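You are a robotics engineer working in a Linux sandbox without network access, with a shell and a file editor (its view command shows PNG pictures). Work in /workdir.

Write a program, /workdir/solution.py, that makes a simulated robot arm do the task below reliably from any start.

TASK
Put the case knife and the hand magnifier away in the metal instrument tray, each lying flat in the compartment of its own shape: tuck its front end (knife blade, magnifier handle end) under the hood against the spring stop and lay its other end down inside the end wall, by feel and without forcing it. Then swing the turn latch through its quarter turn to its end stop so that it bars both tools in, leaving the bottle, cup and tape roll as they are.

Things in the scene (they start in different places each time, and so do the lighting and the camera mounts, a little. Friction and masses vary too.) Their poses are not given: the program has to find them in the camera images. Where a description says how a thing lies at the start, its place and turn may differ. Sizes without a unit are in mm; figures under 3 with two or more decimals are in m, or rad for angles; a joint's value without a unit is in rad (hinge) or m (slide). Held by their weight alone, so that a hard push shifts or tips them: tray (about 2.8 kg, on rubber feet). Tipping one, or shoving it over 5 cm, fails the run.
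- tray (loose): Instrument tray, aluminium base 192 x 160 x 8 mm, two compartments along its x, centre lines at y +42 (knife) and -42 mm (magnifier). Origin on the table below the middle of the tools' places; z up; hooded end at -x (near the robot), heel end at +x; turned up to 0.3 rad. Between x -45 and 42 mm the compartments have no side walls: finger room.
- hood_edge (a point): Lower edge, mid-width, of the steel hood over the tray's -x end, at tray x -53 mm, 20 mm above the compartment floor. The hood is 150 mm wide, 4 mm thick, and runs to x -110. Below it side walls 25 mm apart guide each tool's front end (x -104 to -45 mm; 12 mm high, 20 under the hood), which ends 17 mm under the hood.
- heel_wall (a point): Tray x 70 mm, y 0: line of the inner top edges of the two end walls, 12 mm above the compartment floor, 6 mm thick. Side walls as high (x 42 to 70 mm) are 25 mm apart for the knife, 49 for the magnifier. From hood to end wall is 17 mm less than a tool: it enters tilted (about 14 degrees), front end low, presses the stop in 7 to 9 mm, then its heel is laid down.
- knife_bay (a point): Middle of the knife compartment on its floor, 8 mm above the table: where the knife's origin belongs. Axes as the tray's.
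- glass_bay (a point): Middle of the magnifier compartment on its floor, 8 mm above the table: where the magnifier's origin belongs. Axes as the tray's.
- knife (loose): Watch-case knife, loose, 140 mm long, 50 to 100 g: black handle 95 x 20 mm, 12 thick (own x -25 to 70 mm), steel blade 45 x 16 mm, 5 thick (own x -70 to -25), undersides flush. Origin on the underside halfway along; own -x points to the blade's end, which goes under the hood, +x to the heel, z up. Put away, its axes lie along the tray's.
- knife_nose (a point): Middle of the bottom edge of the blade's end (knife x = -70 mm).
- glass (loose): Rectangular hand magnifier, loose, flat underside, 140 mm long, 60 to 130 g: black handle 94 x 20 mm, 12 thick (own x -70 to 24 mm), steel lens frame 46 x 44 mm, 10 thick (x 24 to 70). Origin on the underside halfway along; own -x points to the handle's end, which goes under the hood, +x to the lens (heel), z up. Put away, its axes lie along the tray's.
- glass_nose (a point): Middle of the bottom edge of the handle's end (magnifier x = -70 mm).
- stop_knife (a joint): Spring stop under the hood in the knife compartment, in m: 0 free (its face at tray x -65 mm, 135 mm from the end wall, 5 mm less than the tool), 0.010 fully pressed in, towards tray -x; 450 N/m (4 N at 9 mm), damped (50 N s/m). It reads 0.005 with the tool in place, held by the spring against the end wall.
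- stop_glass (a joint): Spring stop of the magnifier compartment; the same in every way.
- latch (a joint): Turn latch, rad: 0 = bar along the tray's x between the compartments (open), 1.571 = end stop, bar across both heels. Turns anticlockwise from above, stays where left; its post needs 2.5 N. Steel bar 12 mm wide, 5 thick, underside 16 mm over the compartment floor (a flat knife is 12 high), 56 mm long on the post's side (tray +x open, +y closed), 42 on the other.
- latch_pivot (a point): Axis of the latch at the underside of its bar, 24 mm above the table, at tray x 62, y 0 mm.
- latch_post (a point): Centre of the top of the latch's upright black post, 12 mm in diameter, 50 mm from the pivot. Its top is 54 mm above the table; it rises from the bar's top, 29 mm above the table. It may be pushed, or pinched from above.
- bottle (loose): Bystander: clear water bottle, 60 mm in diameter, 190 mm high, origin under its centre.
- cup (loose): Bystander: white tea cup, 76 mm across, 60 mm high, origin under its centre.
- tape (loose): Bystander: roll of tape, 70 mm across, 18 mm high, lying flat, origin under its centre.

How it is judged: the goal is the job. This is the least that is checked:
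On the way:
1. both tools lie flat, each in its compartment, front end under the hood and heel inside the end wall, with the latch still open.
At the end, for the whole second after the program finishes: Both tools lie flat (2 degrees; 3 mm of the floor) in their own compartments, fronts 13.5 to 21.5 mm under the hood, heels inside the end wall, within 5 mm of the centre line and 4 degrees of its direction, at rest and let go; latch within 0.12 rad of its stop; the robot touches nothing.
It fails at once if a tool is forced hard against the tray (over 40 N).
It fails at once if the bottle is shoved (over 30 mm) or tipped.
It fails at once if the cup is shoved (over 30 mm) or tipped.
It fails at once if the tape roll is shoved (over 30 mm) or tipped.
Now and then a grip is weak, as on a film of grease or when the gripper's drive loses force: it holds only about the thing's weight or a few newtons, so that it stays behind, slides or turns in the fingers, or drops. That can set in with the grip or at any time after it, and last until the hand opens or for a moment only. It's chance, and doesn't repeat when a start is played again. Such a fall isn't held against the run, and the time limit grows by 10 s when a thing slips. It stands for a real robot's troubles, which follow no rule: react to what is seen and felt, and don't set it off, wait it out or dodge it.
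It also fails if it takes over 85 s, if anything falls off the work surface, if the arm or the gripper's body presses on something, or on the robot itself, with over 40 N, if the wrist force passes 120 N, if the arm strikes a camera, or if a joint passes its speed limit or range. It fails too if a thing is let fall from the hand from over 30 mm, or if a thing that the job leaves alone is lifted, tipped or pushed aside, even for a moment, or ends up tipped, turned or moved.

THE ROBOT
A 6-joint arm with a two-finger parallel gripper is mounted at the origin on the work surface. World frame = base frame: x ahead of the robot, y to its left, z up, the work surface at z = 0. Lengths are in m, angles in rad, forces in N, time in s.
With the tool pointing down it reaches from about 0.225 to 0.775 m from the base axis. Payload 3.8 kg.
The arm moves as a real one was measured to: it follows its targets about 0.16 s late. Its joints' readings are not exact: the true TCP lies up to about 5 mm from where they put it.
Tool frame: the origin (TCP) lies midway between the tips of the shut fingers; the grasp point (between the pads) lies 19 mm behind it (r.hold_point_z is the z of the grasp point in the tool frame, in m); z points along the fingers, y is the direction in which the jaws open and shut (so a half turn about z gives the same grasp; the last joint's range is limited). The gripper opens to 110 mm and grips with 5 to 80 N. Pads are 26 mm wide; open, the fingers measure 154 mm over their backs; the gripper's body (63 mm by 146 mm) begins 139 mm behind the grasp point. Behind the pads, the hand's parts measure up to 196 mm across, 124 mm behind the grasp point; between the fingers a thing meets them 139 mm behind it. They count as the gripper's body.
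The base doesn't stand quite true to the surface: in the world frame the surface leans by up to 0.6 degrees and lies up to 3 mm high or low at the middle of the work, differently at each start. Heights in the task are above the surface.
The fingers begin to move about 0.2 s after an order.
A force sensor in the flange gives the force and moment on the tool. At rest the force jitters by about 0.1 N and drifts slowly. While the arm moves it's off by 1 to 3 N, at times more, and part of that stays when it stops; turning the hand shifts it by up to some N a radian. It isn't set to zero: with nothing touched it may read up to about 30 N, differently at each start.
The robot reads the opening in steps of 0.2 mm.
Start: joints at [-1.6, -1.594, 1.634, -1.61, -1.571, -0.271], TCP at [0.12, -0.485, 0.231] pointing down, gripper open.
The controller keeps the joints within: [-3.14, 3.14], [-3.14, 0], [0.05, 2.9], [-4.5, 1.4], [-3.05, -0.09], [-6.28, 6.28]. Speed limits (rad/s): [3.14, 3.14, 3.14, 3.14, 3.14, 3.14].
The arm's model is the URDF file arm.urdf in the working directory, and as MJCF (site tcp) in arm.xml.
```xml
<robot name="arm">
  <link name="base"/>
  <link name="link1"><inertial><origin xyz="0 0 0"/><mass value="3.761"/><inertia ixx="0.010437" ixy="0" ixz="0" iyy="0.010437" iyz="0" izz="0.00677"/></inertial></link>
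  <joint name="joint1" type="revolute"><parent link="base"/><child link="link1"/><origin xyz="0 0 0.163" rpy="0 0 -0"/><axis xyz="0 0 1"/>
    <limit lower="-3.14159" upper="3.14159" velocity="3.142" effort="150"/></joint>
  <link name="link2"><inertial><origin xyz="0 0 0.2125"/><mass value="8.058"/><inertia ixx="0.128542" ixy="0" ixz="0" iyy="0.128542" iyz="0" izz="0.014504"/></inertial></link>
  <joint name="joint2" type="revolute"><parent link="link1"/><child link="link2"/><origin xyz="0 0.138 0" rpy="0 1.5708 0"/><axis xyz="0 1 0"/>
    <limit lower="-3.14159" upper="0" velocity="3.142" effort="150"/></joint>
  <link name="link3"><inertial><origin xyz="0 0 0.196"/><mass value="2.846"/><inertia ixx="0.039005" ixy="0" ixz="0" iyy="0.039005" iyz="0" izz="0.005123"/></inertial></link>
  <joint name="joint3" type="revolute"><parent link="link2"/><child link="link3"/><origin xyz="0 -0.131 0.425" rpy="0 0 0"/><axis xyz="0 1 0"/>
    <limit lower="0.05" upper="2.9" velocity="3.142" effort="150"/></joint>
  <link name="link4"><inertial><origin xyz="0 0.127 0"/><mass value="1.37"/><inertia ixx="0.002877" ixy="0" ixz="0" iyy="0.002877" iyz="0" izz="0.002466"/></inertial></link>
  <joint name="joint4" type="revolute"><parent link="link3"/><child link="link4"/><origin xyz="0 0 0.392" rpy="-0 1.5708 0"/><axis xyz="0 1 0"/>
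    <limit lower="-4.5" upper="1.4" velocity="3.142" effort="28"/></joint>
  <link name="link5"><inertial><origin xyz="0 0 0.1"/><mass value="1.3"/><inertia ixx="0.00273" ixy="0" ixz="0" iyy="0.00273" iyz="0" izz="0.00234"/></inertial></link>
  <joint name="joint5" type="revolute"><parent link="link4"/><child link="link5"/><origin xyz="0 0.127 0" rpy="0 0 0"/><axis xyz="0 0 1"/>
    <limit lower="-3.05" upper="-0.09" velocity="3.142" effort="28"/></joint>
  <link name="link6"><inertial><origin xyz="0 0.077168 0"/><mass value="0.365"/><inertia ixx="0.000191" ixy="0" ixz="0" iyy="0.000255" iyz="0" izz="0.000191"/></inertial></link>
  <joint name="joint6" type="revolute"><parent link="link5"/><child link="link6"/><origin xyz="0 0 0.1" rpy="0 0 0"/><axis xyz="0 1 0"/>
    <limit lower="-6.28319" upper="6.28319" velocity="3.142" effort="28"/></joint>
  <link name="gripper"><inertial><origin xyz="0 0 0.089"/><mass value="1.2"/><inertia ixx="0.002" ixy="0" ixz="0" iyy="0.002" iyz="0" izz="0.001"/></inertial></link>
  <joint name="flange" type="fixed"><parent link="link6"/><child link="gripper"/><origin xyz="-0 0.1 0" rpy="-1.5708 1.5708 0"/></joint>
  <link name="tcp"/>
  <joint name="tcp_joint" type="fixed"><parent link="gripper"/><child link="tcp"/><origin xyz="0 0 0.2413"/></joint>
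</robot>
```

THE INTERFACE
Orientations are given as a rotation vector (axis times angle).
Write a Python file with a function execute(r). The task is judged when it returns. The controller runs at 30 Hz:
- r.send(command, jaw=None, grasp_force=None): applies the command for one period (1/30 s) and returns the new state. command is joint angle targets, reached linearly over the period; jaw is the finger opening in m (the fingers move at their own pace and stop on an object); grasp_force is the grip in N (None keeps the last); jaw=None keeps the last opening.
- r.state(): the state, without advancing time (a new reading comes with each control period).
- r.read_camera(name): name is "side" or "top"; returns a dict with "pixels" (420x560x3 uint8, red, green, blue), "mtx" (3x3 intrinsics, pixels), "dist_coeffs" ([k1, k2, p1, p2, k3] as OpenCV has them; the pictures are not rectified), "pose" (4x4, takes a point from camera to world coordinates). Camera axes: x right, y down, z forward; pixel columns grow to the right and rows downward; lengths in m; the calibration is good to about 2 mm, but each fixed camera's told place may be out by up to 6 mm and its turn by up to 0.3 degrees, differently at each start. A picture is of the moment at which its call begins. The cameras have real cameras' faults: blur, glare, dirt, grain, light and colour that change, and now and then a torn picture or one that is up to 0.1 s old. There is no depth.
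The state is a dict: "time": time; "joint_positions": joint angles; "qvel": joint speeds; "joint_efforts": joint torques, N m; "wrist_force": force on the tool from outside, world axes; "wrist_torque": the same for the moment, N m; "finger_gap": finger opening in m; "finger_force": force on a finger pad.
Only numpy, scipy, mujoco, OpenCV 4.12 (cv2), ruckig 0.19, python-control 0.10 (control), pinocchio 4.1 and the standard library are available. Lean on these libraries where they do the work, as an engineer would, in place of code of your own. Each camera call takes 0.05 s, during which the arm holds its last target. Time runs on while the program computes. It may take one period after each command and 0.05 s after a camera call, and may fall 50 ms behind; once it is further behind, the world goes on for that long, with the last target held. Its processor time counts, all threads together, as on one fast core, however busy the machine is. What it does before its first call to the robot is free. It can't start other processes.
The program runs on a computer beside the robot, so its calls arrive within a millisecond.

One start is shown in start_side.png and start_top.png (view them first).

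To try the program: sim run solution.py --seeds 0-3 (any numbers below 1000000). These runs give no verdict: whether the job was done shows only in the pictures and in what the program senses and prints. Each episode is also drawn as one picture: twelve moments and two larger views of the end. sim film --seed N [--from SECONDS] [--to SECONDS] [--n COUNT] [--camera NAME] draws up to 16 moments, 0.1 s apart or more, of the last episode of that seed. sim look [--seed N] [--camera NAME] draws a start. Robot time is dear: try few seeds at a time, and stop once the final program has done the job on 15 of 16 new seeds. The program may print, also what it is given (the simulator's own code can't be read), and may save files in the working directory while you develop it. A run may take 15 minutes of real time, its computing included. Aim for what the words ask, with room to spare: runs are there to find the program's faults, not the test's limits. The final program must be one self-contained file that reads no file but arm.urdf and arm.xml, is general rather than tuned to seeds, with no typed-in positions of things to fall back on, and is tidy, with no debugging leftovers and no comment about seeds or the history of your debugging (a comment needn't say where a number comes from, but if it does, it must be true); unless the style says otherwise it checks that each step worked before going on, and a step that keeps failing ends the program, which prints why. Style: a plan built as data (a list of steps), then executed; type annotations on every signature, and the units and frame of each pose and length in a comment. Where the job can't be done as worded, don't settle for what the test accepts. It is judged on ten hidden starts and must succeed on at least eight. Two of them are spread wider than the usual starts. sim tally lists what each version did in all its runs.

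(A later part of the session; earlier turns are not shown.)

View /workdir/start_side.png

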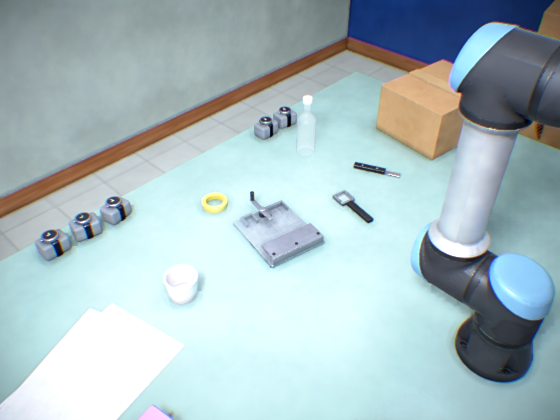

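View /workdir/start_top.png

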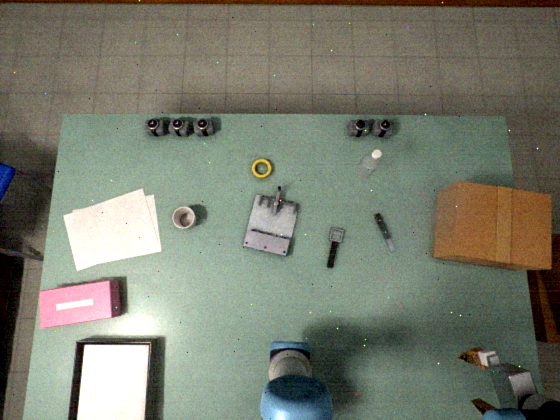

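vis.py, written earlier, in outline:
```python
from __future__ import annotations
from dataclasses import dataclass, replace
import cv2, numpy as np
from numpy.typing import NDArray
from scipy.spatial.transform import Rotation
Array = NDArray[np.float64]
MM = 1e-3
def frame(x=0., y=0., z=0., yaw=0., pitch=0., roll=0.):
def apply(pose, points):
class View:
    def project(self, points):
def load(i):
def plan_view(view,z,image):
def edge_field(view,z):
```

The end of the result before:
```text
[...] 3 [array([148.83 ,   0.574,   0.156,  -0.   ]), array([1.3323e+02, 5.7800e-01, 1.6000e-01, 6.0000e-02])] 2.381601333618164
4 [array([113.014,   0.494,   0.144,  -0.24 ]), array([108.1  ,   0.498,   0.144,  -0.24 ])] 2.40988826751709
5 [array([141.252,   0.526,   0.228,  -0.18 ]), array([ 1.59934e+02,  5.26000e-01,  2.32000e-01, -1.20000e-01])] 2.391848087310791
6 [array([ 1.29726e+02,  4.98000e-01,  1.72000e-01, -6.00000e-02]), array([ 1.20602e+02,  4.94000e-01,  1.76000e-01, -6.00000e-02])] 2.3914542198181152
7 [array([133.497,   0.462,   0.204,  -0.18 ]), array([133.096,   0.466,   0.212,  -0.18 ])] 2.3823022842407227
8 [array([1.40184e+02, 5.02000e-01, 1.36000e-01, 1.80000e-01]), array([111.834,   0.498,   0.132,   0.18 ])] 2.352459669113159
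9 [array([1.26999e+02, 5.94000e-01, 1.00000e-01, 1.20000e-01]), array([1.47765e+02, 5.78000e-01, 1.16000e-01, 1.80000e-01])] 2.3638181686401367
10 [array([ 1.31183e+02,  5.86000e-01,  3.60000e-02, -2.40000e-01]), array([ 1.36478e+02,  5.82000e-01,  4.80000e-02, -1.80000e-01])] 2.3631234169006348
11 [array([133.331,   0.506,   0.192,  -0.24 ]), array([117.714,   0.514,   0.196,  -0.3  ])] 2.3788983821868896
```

```bash
cd /workdir; python3 -c "
from vis import *
T=[]
for i in (0,5,7,8,1,9):
    v=load(i)[1]; im=v.image
    c=v.project(np.array([*coarse_tray(v)[1:3],0.01])).astype(int)
    T.append(cv2.resize(np.clip(im[c[1]-50:c[1]+45,c[0]-55:c[0]+60,::-1]*1.2,0,255).astype('u1'),None,fx=5,fy=5,interpolation=cv2.INTER_CUBIC))
cv2.imwrite('/tmp/a.png',np.vstack([np.hstack(T[:3]),np.hstack(T[3:])]))
"; sim look --seed 7 --camera side
```

View /tmp/a.png

```text
picture: /workdir/pics/look_1.png
```

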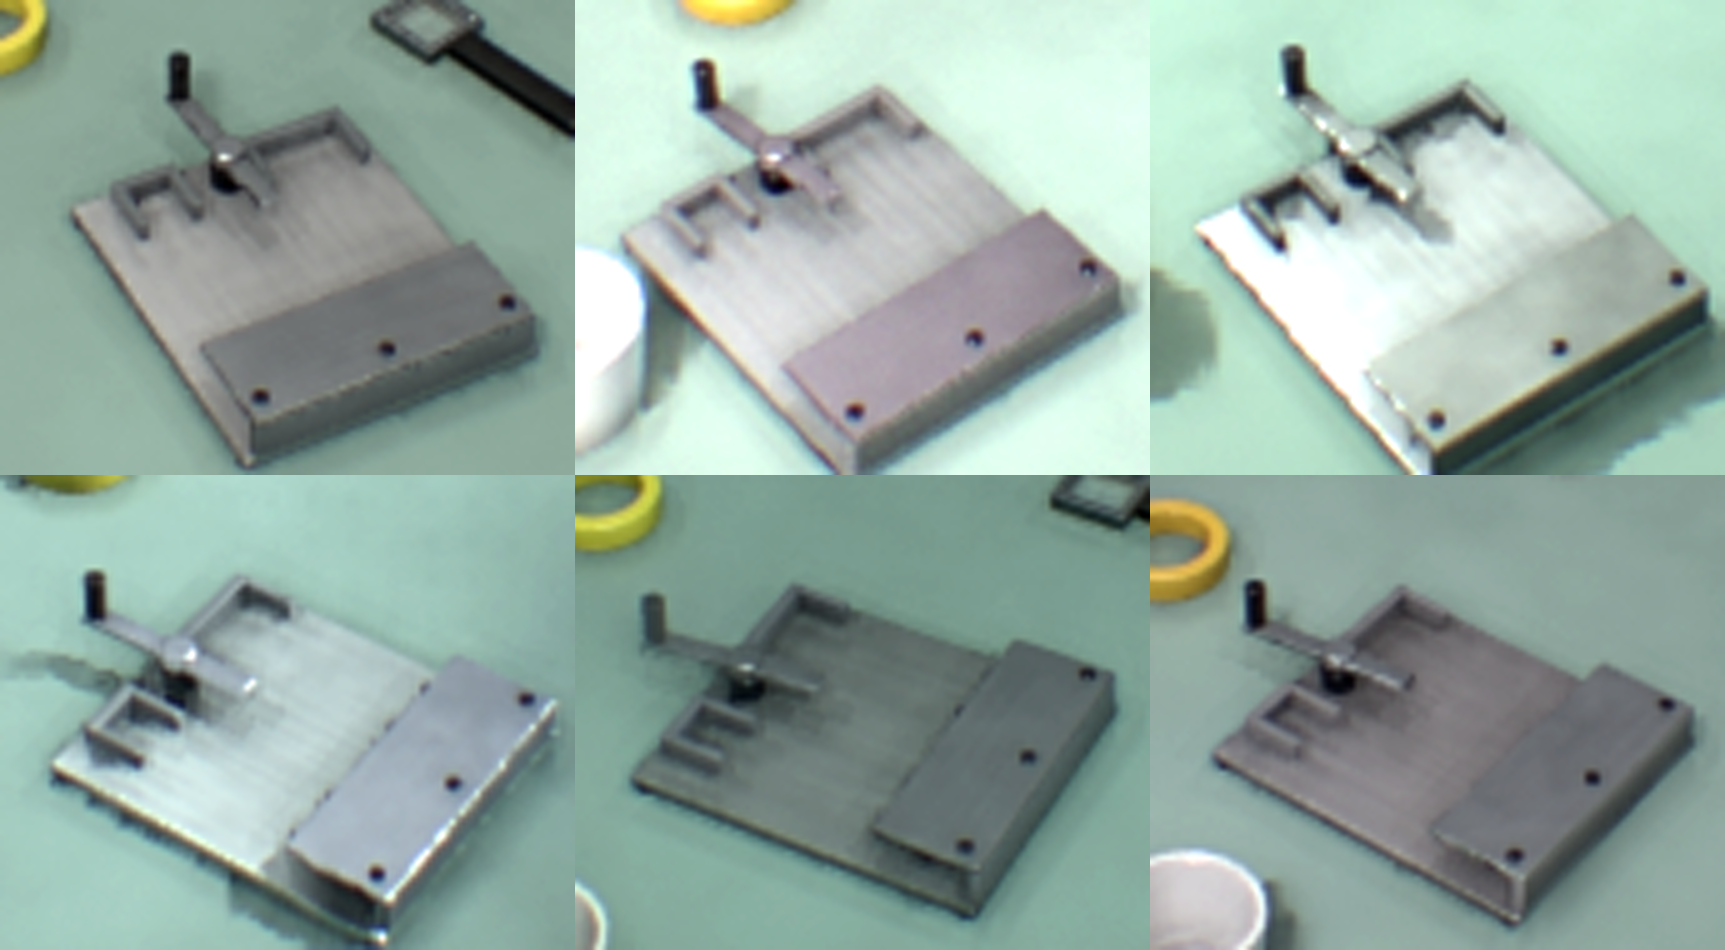

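```bash
cd /workdir; cat > vis2.py <<'E'
from vis import *
from typing import Callable
def solid(*boxes):
    """rows: x0,x1,y0,y1,z0,z1 (mm), material, layer"""
    return np.array(boxes,float)
BASE,WALL,HOOD,BLACK,BAR,SCREW,HUB=range(7)
def tray_model(sx=-98,sy=62,bx=-112,wt=4):
    return solid((bx,bx+192,-80,80,1,8,BASE,0),
     (70,76,29.5-wt,54.5+wt,8,20,WALL,1),(70,76,-66.5-wt,-17.5+wt,8,20,WALL,1),
     *[(42,70,y,y+wt,8,20,WALL,1) for y in (54.5,29.5-wt,-17.5,-66.5-wt)],
     *[(-104,-45,y,y+wt,8,20,WALL,1) for y in (54.5,29.5-wt,-29.5,-54.5-wt)],
     (56,68,-6,6,8,24,HUB,1),
     (-110,-104,-75,75,8,28,HOOD,2),(-110,-53,-75,75,28,32,HOOD,3),
     *[(sx-3,sx+3,y-3,y+3,32,33,SCREW,4) for y in (-sy,0,sy)])
LATCH=solid((-42,56,-6,6,0,5,BAR,3),(45,55,-5,5,5,30,BLACK,4))
KNIFE=solid((-25,70,-10,10,0,12,7,1),(-70,-25,-8,8,0,5,8,1))
GLASS=solid((-70,24,-10,10,0,12,9,1),(24,31,-22,22,0,10,10,1),(63,70,-22,22,0,10,10,1),(31,63,-22,-15,0,10,10,1),(31,63,15,22,0,10,10,1))
CORN=np.array([[i,2+j,4+k] for i in (0,1) for j in (0,1) for k in (0,1)])
FACES=np.array([[0,1,3,2],[4,5,7,6],[0,1,5,4],[2,3,7,6],[0,2,6,4],[1,3,7,5]])
SUB=4
def render(view,scene,win):
    x0,y0,w,h=win
    corners=np.concatenate([apply(p,s[:,CORN]*MM) for s,p in scene])
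    mat,layer=np.concatenate([s[:,6:] for s,p in scene]).T
    eye=view.pose[:3,3]
    centre=corners.mean(1); fc=corners[:,FACES].mean(2)
    facing=((fc-centre[:,None])*(eye-fc)).sum(2)>0
    px=np.rint(((view.project(corners)-(x0,y0)+0.5)*SUB-0.5)*16).astype(np.int32)
    lab=np.zeros((h*SUB,w*SUB),np.uint8)
    for b in np.lexsort((-np.linalg.norm(centre-eye,axis=1),layer)):
        for f in np.flatnonzero(facing[b]):
            cv2.fillConvexPoly(lab,px[b,FACES[f]],int(1+3*mat[b]+f//2),cv2.LINE_8,4)
    return lab
class Patch:
    def __init__(s,view,points,margin,blur=0.8):
        px=view.project(points); lo=np.maximum(px.min(0)-margin,0).astype(int); hi=np.minimum(px.max(0)+margin,view.image.shape[1::-1]).astype(int)
        s.view=view; s.win=(*lo,*(hi-lo)); w,h=hi-lo
        m=np.zeros((h,w),'u1'); cv2.fillConvexPoly(m,cv2.convexHull(np.rint(px-lo).astype('i4')),1)
        s.mask=cv2.dilate(m,cv2.getStructuringElement(cv2.MORPH_ELLIPSE,(2*margin+1,)*2))>0
        s.y=view.image[lo[1]:hi[1],lo[0]:hi[0]][s.mask]
        v,u=np.nonzero(s.mask); u=u/w-.5; v=v/h-.5
        s.shade=np.stack([u,v,u*u,u*v,v*v],1).astype('f4')
        s.idx=(np.arange(h*SUB)[:,None]//SUB*w+np.arange(w*SUB)//SUB).ravel(); s.blur=blur
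        s.wt=np.ones(len(s.y),'f4')
    def explain(s,scene):
        lab=render(s.view,scene,s.win); h,w=s.mask.shape
        used=np.flatnonzero(cv2.calcHist([lab],[0],None,[256],[0,256]).ravel()); lut=np.zeros(256,'u1'); lut[used]=np.arange(len(used)); k=len(used)
        cov=np.bincount(s.idx*k+cv2.LUT(lab,lut).ravel(),minlength=h*w*k).reshape(h,w,k).astype('f4')/SUB**2
        A=np.hstack([cv2.GaussianBlur(cov,(5,5),s.blur)[s.mask].reshape(-1,k),s.shade])
        Aw=A*s.wt[:,None]; s.A=A; s.P=np.linalg.solve(Aw.T@A+0.02*np.eye(k+5,dtype='f4'),Aw.T)
        c=s.P@s.y; s.res=s.y-A@c
        s.col=np.zeros((256,3),'f4'); s.col[:]=c[0]; s.col[used]=c[:k]
        e=(s.res**2).sum(1); s.var=np.mean(e*s.wt)/np.mean(s.wt)+4; s.wt=1/(1+e/(6*s.var)); s.lab=lab
        return np.mean(e)
    def paint(s,scene):
        lab=render(s.view,scene,s.win)
        im=cv2.LUT(cv2.merge([lab]*3),s.col[None])
        return cv2.GaussianBlur(cv2.resize(im,s.mask.shape[::-1],interpolation=cv2.INTER_AREA),(5,5),s.blur)[s.mask]
def fit(patches,build,p,steps,iters=6,prior=0.0):
    p=np.array(p,float); steps=np.array(steps,float); n=len(p)
    for it in range(iters):
        H=np.eye(n)*1e-3; g=np.zeros(n)
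        for q in patches:
            q.explain(build(p))
            J=np.stack([(q.paint(build(p+d))-q.paint(build(p-d)))/2 for d in np.diag(steps)],2)
            J=J.reshape(len(J),-1); J=(J-q.A@(q.P@J)).reshape(-1,n)
            Jw=J*np.repeat(q.wt,3)[:,None]/q.var
            H+=Jw.T@J; g+=Jw.T@q.res.ravel()
        d=np.clip(np.linalg.solve(H,g)*1.3,-3,3); p+=d*steps
        if np.abs(d).max()<0.06: break
    return p
def corners(s,pose): return apply(pose,s[:,CORN]*MM).reshape(-1,3)
PIV=frame(.062,0,.024)
def show(q,scene):
    q.explain(scene); a=np.zeros((*q.mask.shape,3),'f4'); b=a.copy(); a[q.mask]=q.y; b[q.mask]=q.y-q.res
    return cv2.resize(np.clip(np.hstack([a,b]),0,255).astype('u1')[...,::-1],(800,400),interpolation=cv2.INTER_CUBIC)
if __name__=='__main__':
    import time,pickle,os
    if not os.path.exists('data/c.pkl'): pickle.dump([[coarse_tray(v) for v in load(i)] for i in range(12)],open('data/c.pkl','wb'))
    C=pickle.load(open('data/c.pkl','rb')); T=[]; G=[]
    for i in range(12):
        out=[];t=time.time()
        for v,c in zip(load(i),C[i]):
            def build(p):
                F=frame(p[0],p[1],0,p[2]); return [(tray_model(*p[4:]),F),(LATCH,F@PIV@frame(yaw=p[3]))]
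            p=[*c[1:],0,-98,62,-112,4]
            q=Patch(v,np.vstack([corners(*s) for s in build(p)]),6)
            p=fit([q],build,p,[.001,.001,.01,.03,1,1,1,1],15); out.append(p); G.append(p)
            if i in (0,4,7,11): T.append(show(q,build(p)))
        print(i,np.round(out[0],3),np.round(out[1][3:],2),np.round((out[0]-out[1])[:3]*[1e3,1e3,57.3],2),round(time.time()-t,2))
    print(np.median(G[::2],0),np.median(G[1::2],0))
    cv2.imwrite('/tmp/a.png',np.vstack([np.hstack(T[k:k+2]) for k in range(0,8,2)]))
E
export OMP_NUM_THREADS=1; python3 vis2.py
```

View /tmp/a.png

```text
0 [ 5.22000e-01  9.10000e-02 -2.91000e-01  3.40000e-02 -1.00443e+02
  6.63160e+01 -1.13152e+02  1.13650e+01] [ 1.0000e-02 -9.5190e+01  6.5520e+01 -1.0962e+02  5.5300e+00] [14.52 -4.48 -0.22] 0.99
1 [ 5.45000e-01  1.33000e-01  2.55000e-01  7.80000e-02 -9.85220e+01
  6.68760e+01 -1.13542e+02  1.43360e+01] [   0.14  -96.15   65.49 -110.3     7.57] [ 1.86  5.93 -1.11] 0.96
2 [ 5.78000e-01  3.70000e-02 -2.65000e-01  2.05000e-01 -9.74700e+01
  6.60690e+01 -1.14164e+02  1.33670e+01] [ 7.000e-02 -9.645e+01  6.598e+01 -1.108e+02  4.970e+00] [-1.49 -8.16 -1.29] 0.81
3 [ 5.76000e-01  1.57000e-01  2.80000e-02  1.10000e-01 -9.63090e+01
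  6.62160e+01 -1.12227e+02  8.61100e+00] [-4.000e-02 -9.737e+01  6.599e+01 -1.155e+02  8.830e+00] [ 0.99 -5.75 -1.51] 0.91
4 [ 4.98000e-01  1.40000e-01 -2.59000e-01  6.40000e-02 -1.00980e+02
  6.52910e+01 -1.12128e+02  7.26000e+00] [ 2.0000e-02 -9.4790e+01  6.5360e+01 -1.1115e+02  5.8600e+00] [ 3.39 -6.67 -0.64] 1.01
5 [ 5.26000e-01  2.29000e-01 -1.47000e-01  9.30000e-02 -9.71780e+01
  6.57450e+01 -1.12749e+02  8.34300e+00] [ 5.0000e-02 -9.5710e+01  6.5920e+01 -1.0969e+02  5.9500e+00] [-0.3  -2.93 -1.35] 1.01
6 [ 4.97000e-01  1.71000e-01 -4.50000e-02  1.28000e-01 -9.35280e+01
  6.16530e+01 -1.18859e+02  6.68300e+00] [ 4.0000e-02 -9.5440e+01  6.6610e+01 -1.1048e+02  6.6400e+00] [ 4.56 -3.85  1.62] 0.99
7 [   0.461    0.204   -0.173    0.13   -97.147   66.416 -109.529    7.395] [ 2.0000e-02 -9.6820e+01  6.5720e+01 -1.1218e+02  4.9000e+00] [-4.31 -6.45 -0.52] 1.04
8 [   0.504    0.137    0.16     0.157 -100.993   66.547 -113.4     15.464] [-5.0000e-02 -9.6450e+01  6.4410e+01 -1.1166e+02  6.9000e+00] [ 8.99  3.04 -0.38] 0.95
9 [ 5.93000e-01  9.70000e-02  1.42000e-01 -1.23000e-01 -9.71390e+01
  6.64990e+01 -1.15365e+02  1.20550e+01] [  -0.    -94.3    65.36 -108.07    6.69] [ 15.75 -17.75  -2.24] 0.92
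10 [ 5.93000e-01  3.40000e-02 -2.23000e-01  8.70000e-02 -1.05297e+02
  6.72060e+01 -1.16813e+02  1.26100e+01] [ 4.0000e-02 -9.4800e+01  6.5790e+01 -1.0896e+02  6.3500e+00] [ 11.24 -15.05  -1.4 ] 0.91
11 [   0.506    0.189   -0.283    0.204 -101.473   66.08  -112.099    8.975] [ 2.0000e-02 -9.6340e+01  6.5840e+01 -1.1309e+02  7.7000e+00] [-6.   -6.55 -0.21] 1.01
[ 5.23794908e-01  1.38570257e-01 -1.59762866e-01  1.01180408e-01
 -9.79960522e+01  6.62658039e+01 -1.13276166e+02  1.01698276e+01] [ 5.19371241e-01  1.40384143e-01 -1.43446757e-01  2.13209943e-02
 -9.59310897e+01  6.57536669e+01 -1.10642815e+02  6.49253562e+00]
```

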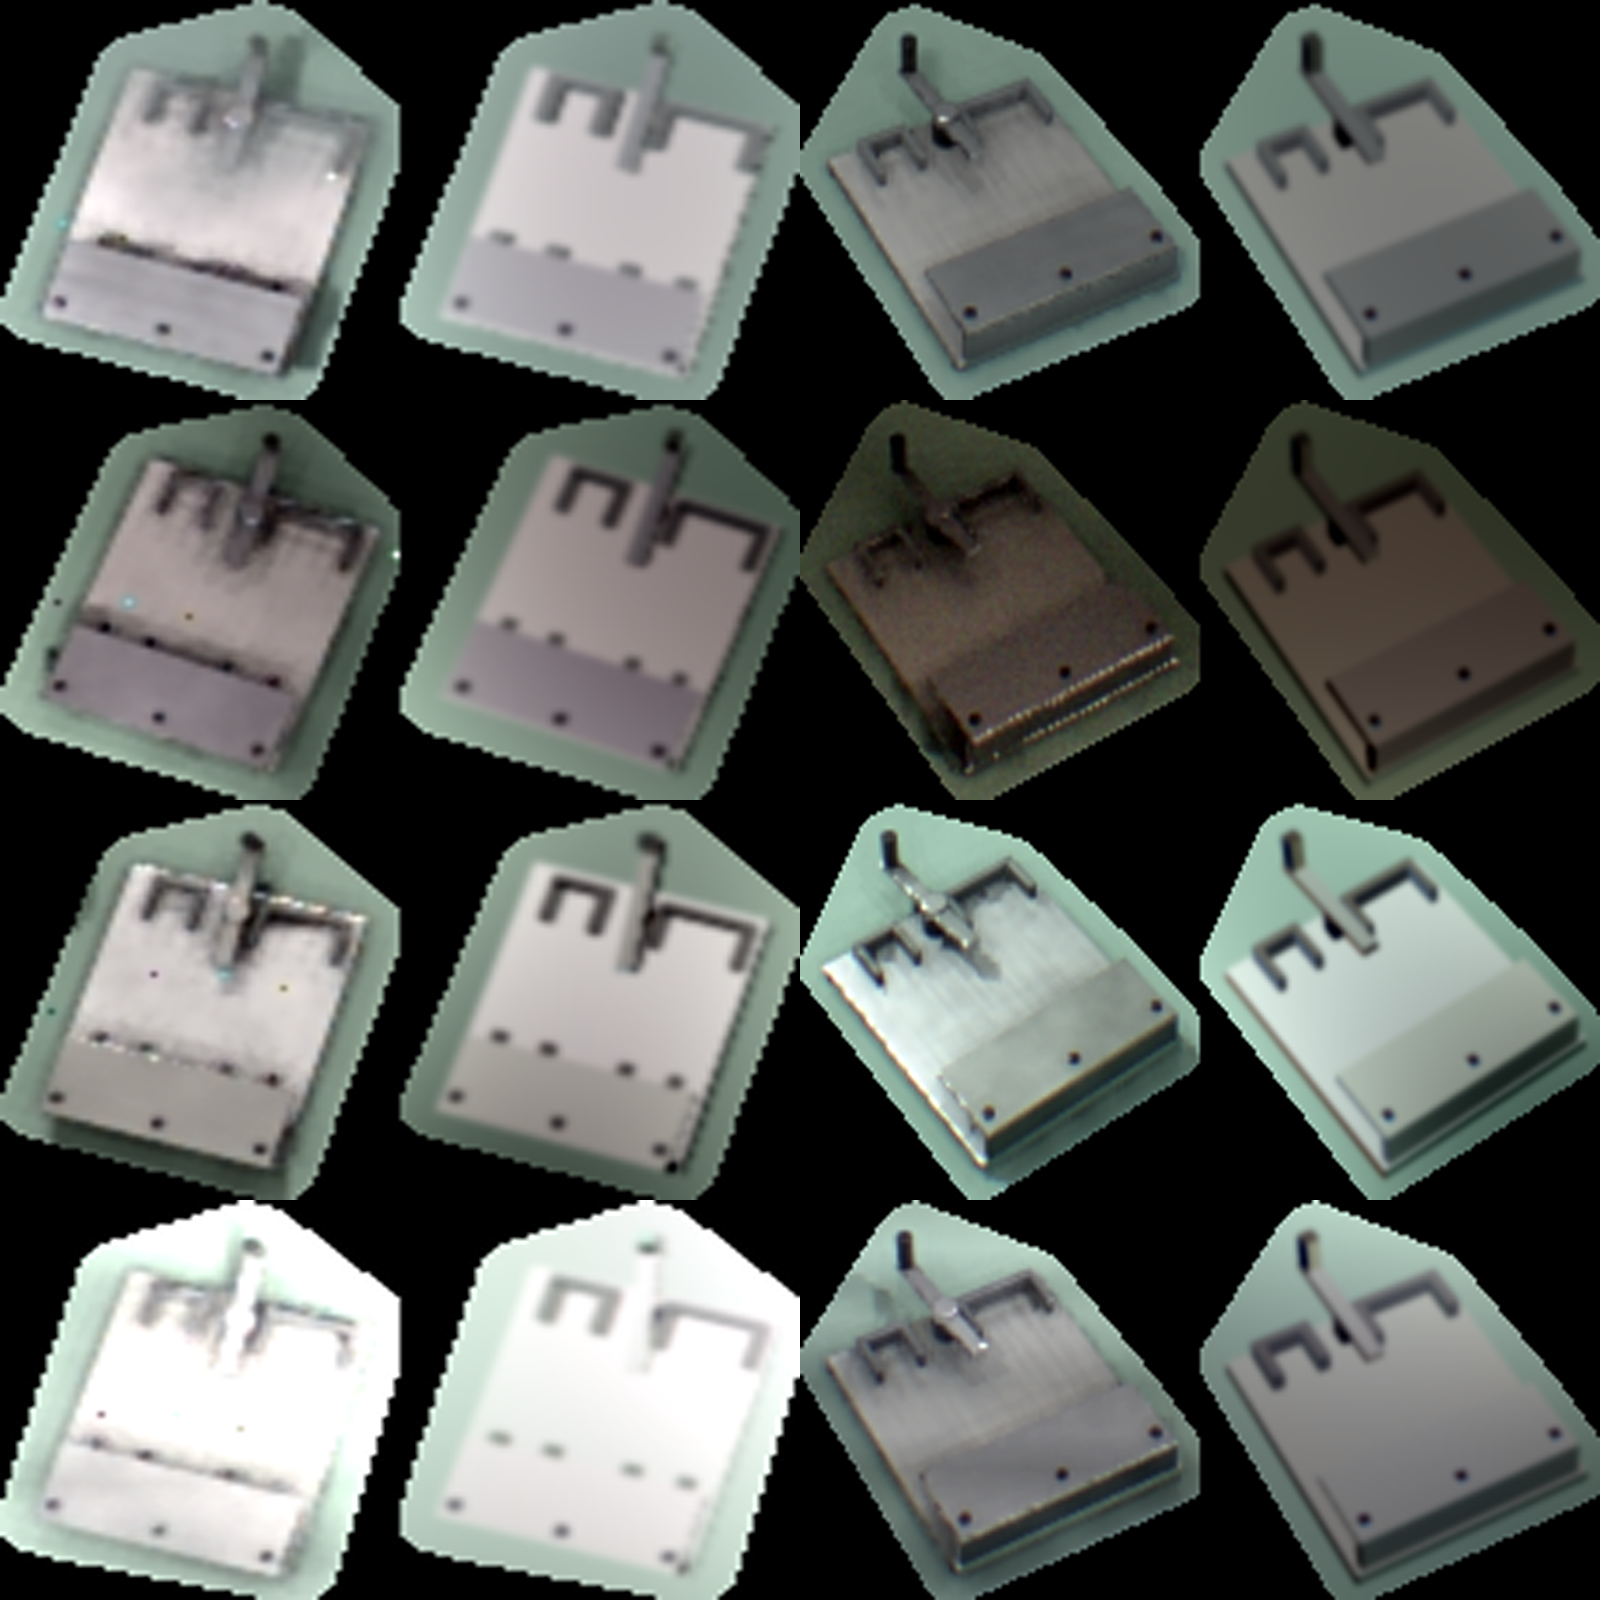

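```bash
cd /workdir; cat > vis3.py <<'E'
from vis2 import *
import pickle,time
from scipy.optimize import least_squares
C=pickle.load(open('data/c.pkl','rb'))
def dot(view,pt):
    c=view.project(pt); i,j=np.rint(c).astype(int); r=3
    g=view.image[j-r:j+r+1,i-r:i+r+1].mean(2); v,u=np.mgrid[j-r:j+r+1,i-r:i+r+1]
    f=lambda p:(p[2]-p[3]*np.exp(-((u-p[0])**2+(v-p[1])**2)/(2*p[4]**2))-g).ravel()
    s=least_squares(f,[*c,np.median(g),np.median(g)-g.min(),1.],loss='soft_l1',f_scale=6)
    return s.x
def back(view,px,z):
    n=cv2.undistortPoints(np.array(px,float).reshape(1,1,2),view.mtx,view.dist).ravel()
    d=view.pose[:3,:3]@[*n,1]; return view.pose[:3,3]+d*(z-view.pose[2,3])/d[2]
for i in range(12):
    o=[]
    for v,c in zip(load(i),C[i]):
        def build(p):
            F=frame(p[0],p[1],0,p[2]); return [(tray_model(-96,66,-112,6),F),(LATCH,F@PIV@frame(yaw=p[3]))]
        p=[*c[1:],0]
        q=Patch(v,np.vstack([corners(*s) for s in build(p)]),6)
        p=fit([q],build,p,[.001,.001,.01,.03],10); F=frame(p[0],p[1],0,p[2])
        D=[dot(v,apply(F,[-.096,y,.0325])) for y in (-.066,0,.066)]
        S=np.array([back(v,d[:2],.0325) for d in D]); d=S[2]-S[0]; yaw=np.arctan2(-d[0],d[1])
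        o.append((p,yaw,S))
        print(i,'fit-screw yaw %.2f'%np.degrees(p[2]-yaw),'latch %.2f'%p[3],np.round(apply(inv(F),S)[:,:2]*1e3,1).ravel(),np.round([d[4] for d in D],1))
    print('    top-side: fit %.2f screws %.2f'%(np.degrees(o[0][0][2]-o[1][0][2]),np.degrees(o[0][1]-o[1][1])),np.round((o[0][2]-o[1][2]).mean(0)*1e3,1))
E
export OMP_NUM_THREADS=1; python3 vis3.py
```

```text
0 fit-screw yaw 2.42 latch 0.03 [-118.3  -72.6 -119.3    8.8 -111.9   78.7] [0.2 0.4 0.1]
0 fit-screw yaw 0.66 latch 0.01 [-95.2 -66.1 -94.6  -0.9 -93.7  64.9] [1.1 1.1 1.1]
    top-side: fit -0.71 screws -2.47 [-6.4  7.7 -0. ]
1 fit-screw yaw -5.93 latch -0.05 [ -89.7  -33.6 -448.9  116.5 -100.4   69.2] [-5.825e+02  3.000e-01 -1.000e+00]
1 fit-screw yaw 0.45 latch 0.05 [-96.6 -67.2 -95.9  -1.9 -95.6  63.9] [1.  1.  1.1]
    top-side: fit -0.75 screws 5.63 [-123.2   26.4    0. ]
2 fit-screw yaw -0.98 latch 0.21 [-96.3 -66.6 -97.   -0.5 -98.6  65.5] [0.8 0.8 0.9]
2 fit-screw yaw 0.57 latch 0.07 [-97.4 -66.9 -96.8  -0.5 -96.1  65.4] [1. 1. 1.]
    top-side: fit -1.18 screws 0.36 [-1.7 -5.8  0. ]
3 fit-screw yaw -1.20 latch 0.09 [-95.6 -67.5 -96.5  -1.3 -98.3  64.2] [0.9 0.8 0.8]
3 fit-screw yaw 0.36 latch -0.03 [-96.2 -67.7 -95.5  -1.6 -95.3  64.5] [1.  0.9 1.1]
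    top-side: fit -1.46 screws 0.11 [ 0.3 -3.   0. ]
4 fit-screw yaw 6.06 latch 0.05 [-132.8  -53.8 -122.9  101.1 -117.5   90.5] [0.1 5.  0.3]
4 fit-screw yaw 0.11 latch 0.01 [-94.4 -67.2 -94.1  -1.6 -94.1  64.4] [1.3 1.2 1.2]
    top-side: fit -0.22 screws -6.17 [-15.6  47.3   0. ]
5 fit-screw yaw -1.14 latch 0.03 [-95.4 -65.7 -96.8   0.1 -98.   66.2] [0.8 0.7 0.7]
5 fit-screw yaw 0.67 latch 0.04 [-96.  -66.9 -95.4  -1.2 -94.5  64.6] [1.2 1.1 1.1]
    top-side: fit -1.32 screws 0.50 [-1.2  0.8  0. ]
6 fit-screw yaw -4.60 latch 0.10 [ -93.6  -94.  -141.3   47.2 -106.9   71.5] [-3.9 -0.1  1. ]
6 fit-screw yaw 0.32 latch 0.04 [-95.7 -68.3 -95.2  -1.5 -94.9  64.9] [1.1 1.1 1.2]
    top-side: fit 1.83 screws 6.75 [-14.1   3.7   0. ]
7 fit-screw yaw -0.89 latch 0.13 [-96.2 -66.6 -97.3  -0.4 -98.3  65.9] [0.8 0.9 0.9]
7 fit-screw yaw 0.25 latch 0.00 [-96.8 -67.7 -96.6  -1.8 -96.3  64.1] [1.1 1.2 1.2]
    top-side: fit -0.87 screws 0.27 [-4.6 -3.5  0. ]
8 fit-screw yaw 9.92 latch 0.09 [-120.5  -64.9 -100.     0.3  -69.   229.5] [-0.   0.9 -6.3]
8 fit-screw yaw -0.27 latch -0.05 [-95.2 -70.1 -95.2  -3.7 -95.8  62.6] [1.2 1.1 1. ]
    top-side: fit 0.49 screws -9.70 [-3.3 60.7  0. ]
9 fit-screw yaw -5.14 latch -0.15 [ -95.7  -65.1  -97.     1.4 -108.4   75.2] [ 0.5  0.7 -0. ]
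9 fit-screw yaw 0.51 latch -0.01 [-95.6 -67.  -95.   -1.6 -94.4  63.2] [1.  1.  1.1]
    top-side: fit -1.94 screws 3.72 [  8.1 -10.1  -0. ]
10 fit-screw yaw 61.05 latch 0.04 [-493.9 -147.  -508.4  111.1 -103.1   69.2] [-12.8   9.1  -1. ]
10 fit-screw yaw 0.62 latch 0.07 [-95.8 -67.  -95.2  -1.5 -94.4  64.1] [1.1 1.1 1. ]
    top-side: fit -0.25 screws -60.68 [-255.5   54.2    0. ]
11 fit-screw yaw -1.19 latch 0.19 [-116.9  -87.5 -127.8   18.9 -121.   111.1] [-0.3 -0.6 -0.8]
11 fit-screw yaw 0.03 latch 0.02 [-95.6 -66.9 -95.   -1.1 -95.5  65.1] [1.2 1.1 1.1]
    top-side: fit 1.43 screws 2.65 [-29.4  13.1   0. ]
```

```bash
cd /workdir; cat > vis3.py <<'E'
from vis2 import *
import pickle,time
from scipy.ndimage import map_coordinates
C=pickle.load(open('data/c.pkl','rb'))
def grid(*ax): return np.stack(np.meshgrid(*ax,indexing='ij'),-1).reshape(-1,len(ax))
def spots(view):
    g=np.log(view.image.mean(2)+20); g=cv2.resize(g,None,fx=3,fy=3,interpolation=cv2.INTER_CUBIC)
    g=cv2.GaussianBlur(g,(0,0),1.8); k=np.array([[1,-2,1]],'f4')
    a,b,c=cv2.Sobel(g,-1,2,0),cv2.Sobel(g,-1,0,2),cv2.Sobel(g,-1,1,1)
    return np.sqrt(np.maximum((a+b)/2-0.5*np.hypot((a-b)/2,c),0))
def screws(view,p,pts):
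    S=spots(view); p=np.array(p)
    for st,n in ((1.5,9),(.4,4),(.1,4)):
        r=np.arange(-n,n+1)*st
        G=p+grid(r*MM,r*MM,r*.006)
        c,s=np.cos(G[:,2:]),np.sin(G[:,2:])
        W=np.stack([G[:,:1]+c*pts[:,0]-s*pts[:,1],G[:,1:2]+s*pts[:,0]+c*pts[:,1],0*c+pts[:,2]],-1)
        px=view.project(W)*3+1
        v=map_coordinates(S,[px[...,1],px[...,0]],order=1); k=v.sum(1).argmax(); p=G[k]
    return p,v[k]
for i in range(12):
    o=[]
    for v,c in zip(load(i),C[i]):
        h=apply(frame(c[1],c[2],0,c[3]),[-.096,0,0])
        p,val=screws(v,[h[0],h[1],c[3]],np.array([[0,y,.0325] for y in (-.066,0,.066)]))
        F=frame(p[0],p[1],0,p[2])@frame(.096); o.append([*F[:2,3],p[2]])
        def build(p):
            F=frame(p[0],p[1],0,p[2]); return [(tray_model(-96,66,-112,6),F),(LATCH,F@PIV@frame(yaw=p[3]))]
        q=Patch(v,corners(*build([*o[-1],0])[1])[8:],4)
        r=fit([q],lambda a:[build([*o[-1],0])[0],(LATCH,F@PIV@frame(a[0],a[1]))],[0,0],[.001,.001],10)
        print(i,np.round(o[-1],3),np.round(val,2),'post',np.round(r*1e3,1))
    print('       ',np.round((np.array(o[0])-o[1])*[1e3,1e3,57.3],2))
E
export OMP_NUM_THREADS=1; python3 vis3.py
```

```text
0 [ 0.518  0.093 -0.296] [0.47 0.43 0.4 ] post [1.5 1.9]
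0 [ 0.508  0.093 -0.296] [0.43 0.42 0.45] post [-3.2  2.6]
        [9.42 0.46 0.03]
1 [0.542 0.134 0.272] [0.4  0.42 0.37] post [-1.1  4.1]
1 [0.544 0.123 0.265] [0.38 0.39 0.39] post [2.1 0.9]
        [-1.78 11.37  0.41]
2 [ 0.577  0.039 -0.245] [0.52 0.49 0.54] post [1.2 6.6]
2 [ 0.578  0.044 -0.249] [0.43 0.48 0.41] post [1.  3.2]
        [-1.72 -4.86  0.21]
3 [0.576 0.158 0.052] [0.46 0.48 0.41] post [0.7 4. ]
3 [0.575 0.161 0.052] [0.48 0.52 0.5 ] post [ 2.6 -1. ]
        [ 0.43 -2.74  0.  ]
4 [ 0.494  0.143 -0.256] [0.47 0.49 0.49] post [0.4 1.1]
4 [ 0.497  0.145 -0.248] [0.48 0.52 0.52] post [-2.2  4.4]
        [-2.69 -1.93 -0.45]
5 [ 0.525  0.233 -0.115] [0.42 0.45 0.36] post [0.4 1.6]
5 [ 0.526  0.229 -0.14 ] [0.36 0.42 0.45] post [4. 3.]
        [-0.73  3.79  1.44]
6 [ 0.485  0.175 -0.068] [0.49 0.45 0.53] post [1.7 1.1]
6 [ 0.493  0.173 -0.083] [0.44 0.49 0.47] post [0.  3.3]
        [-8.39  1.84  0.86]
7 [ 0.459  0.205 -0.162] [0.51 0.49 0.45] post [0.8 2.9]
7 [ 0.464  0.208 -0.167] [0.44 0.45 0.41] post [1.5 1.8]
        [-4.32 -3.25  0.28]
8 [0.499 0.137 0.169] [0.5  0.5  0.53] post [0.3 2.1]
8 [0.497 0.132 0.177] [0.42 0.48 0.5 ] post [-1.5  0.5]
        [ 2.84  5.11 -0.48]
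9 [0.591 0.101 0.164] [0.44 0.45 0.46] post [-0.3  6.3]
9 [0.579 0.114 0.183] [0.46 0.47 0.42] post [-2.9  2.9]
        [ 11.86 -13.12  -1.1 ]
10 [ 0.584  0.038 -0.215] [0.39 0.46 0.39] post [-0.   2.1]
10 [ 0.584  0.046 -0.212] [0.33 0.37 0.41] post [-5.   2.9]
        [ 0.64 -7.85 -0.17]
11 [ 0.502  0.192 -0.281] [0.4  0.34 0.35] post [-1.4  3.9]
11 [ 0.513  0.195 -0.276] [0.43 0.46 0.42] post [-0.6  1.9]
        [-10.66  -2.69  -0.28]
```

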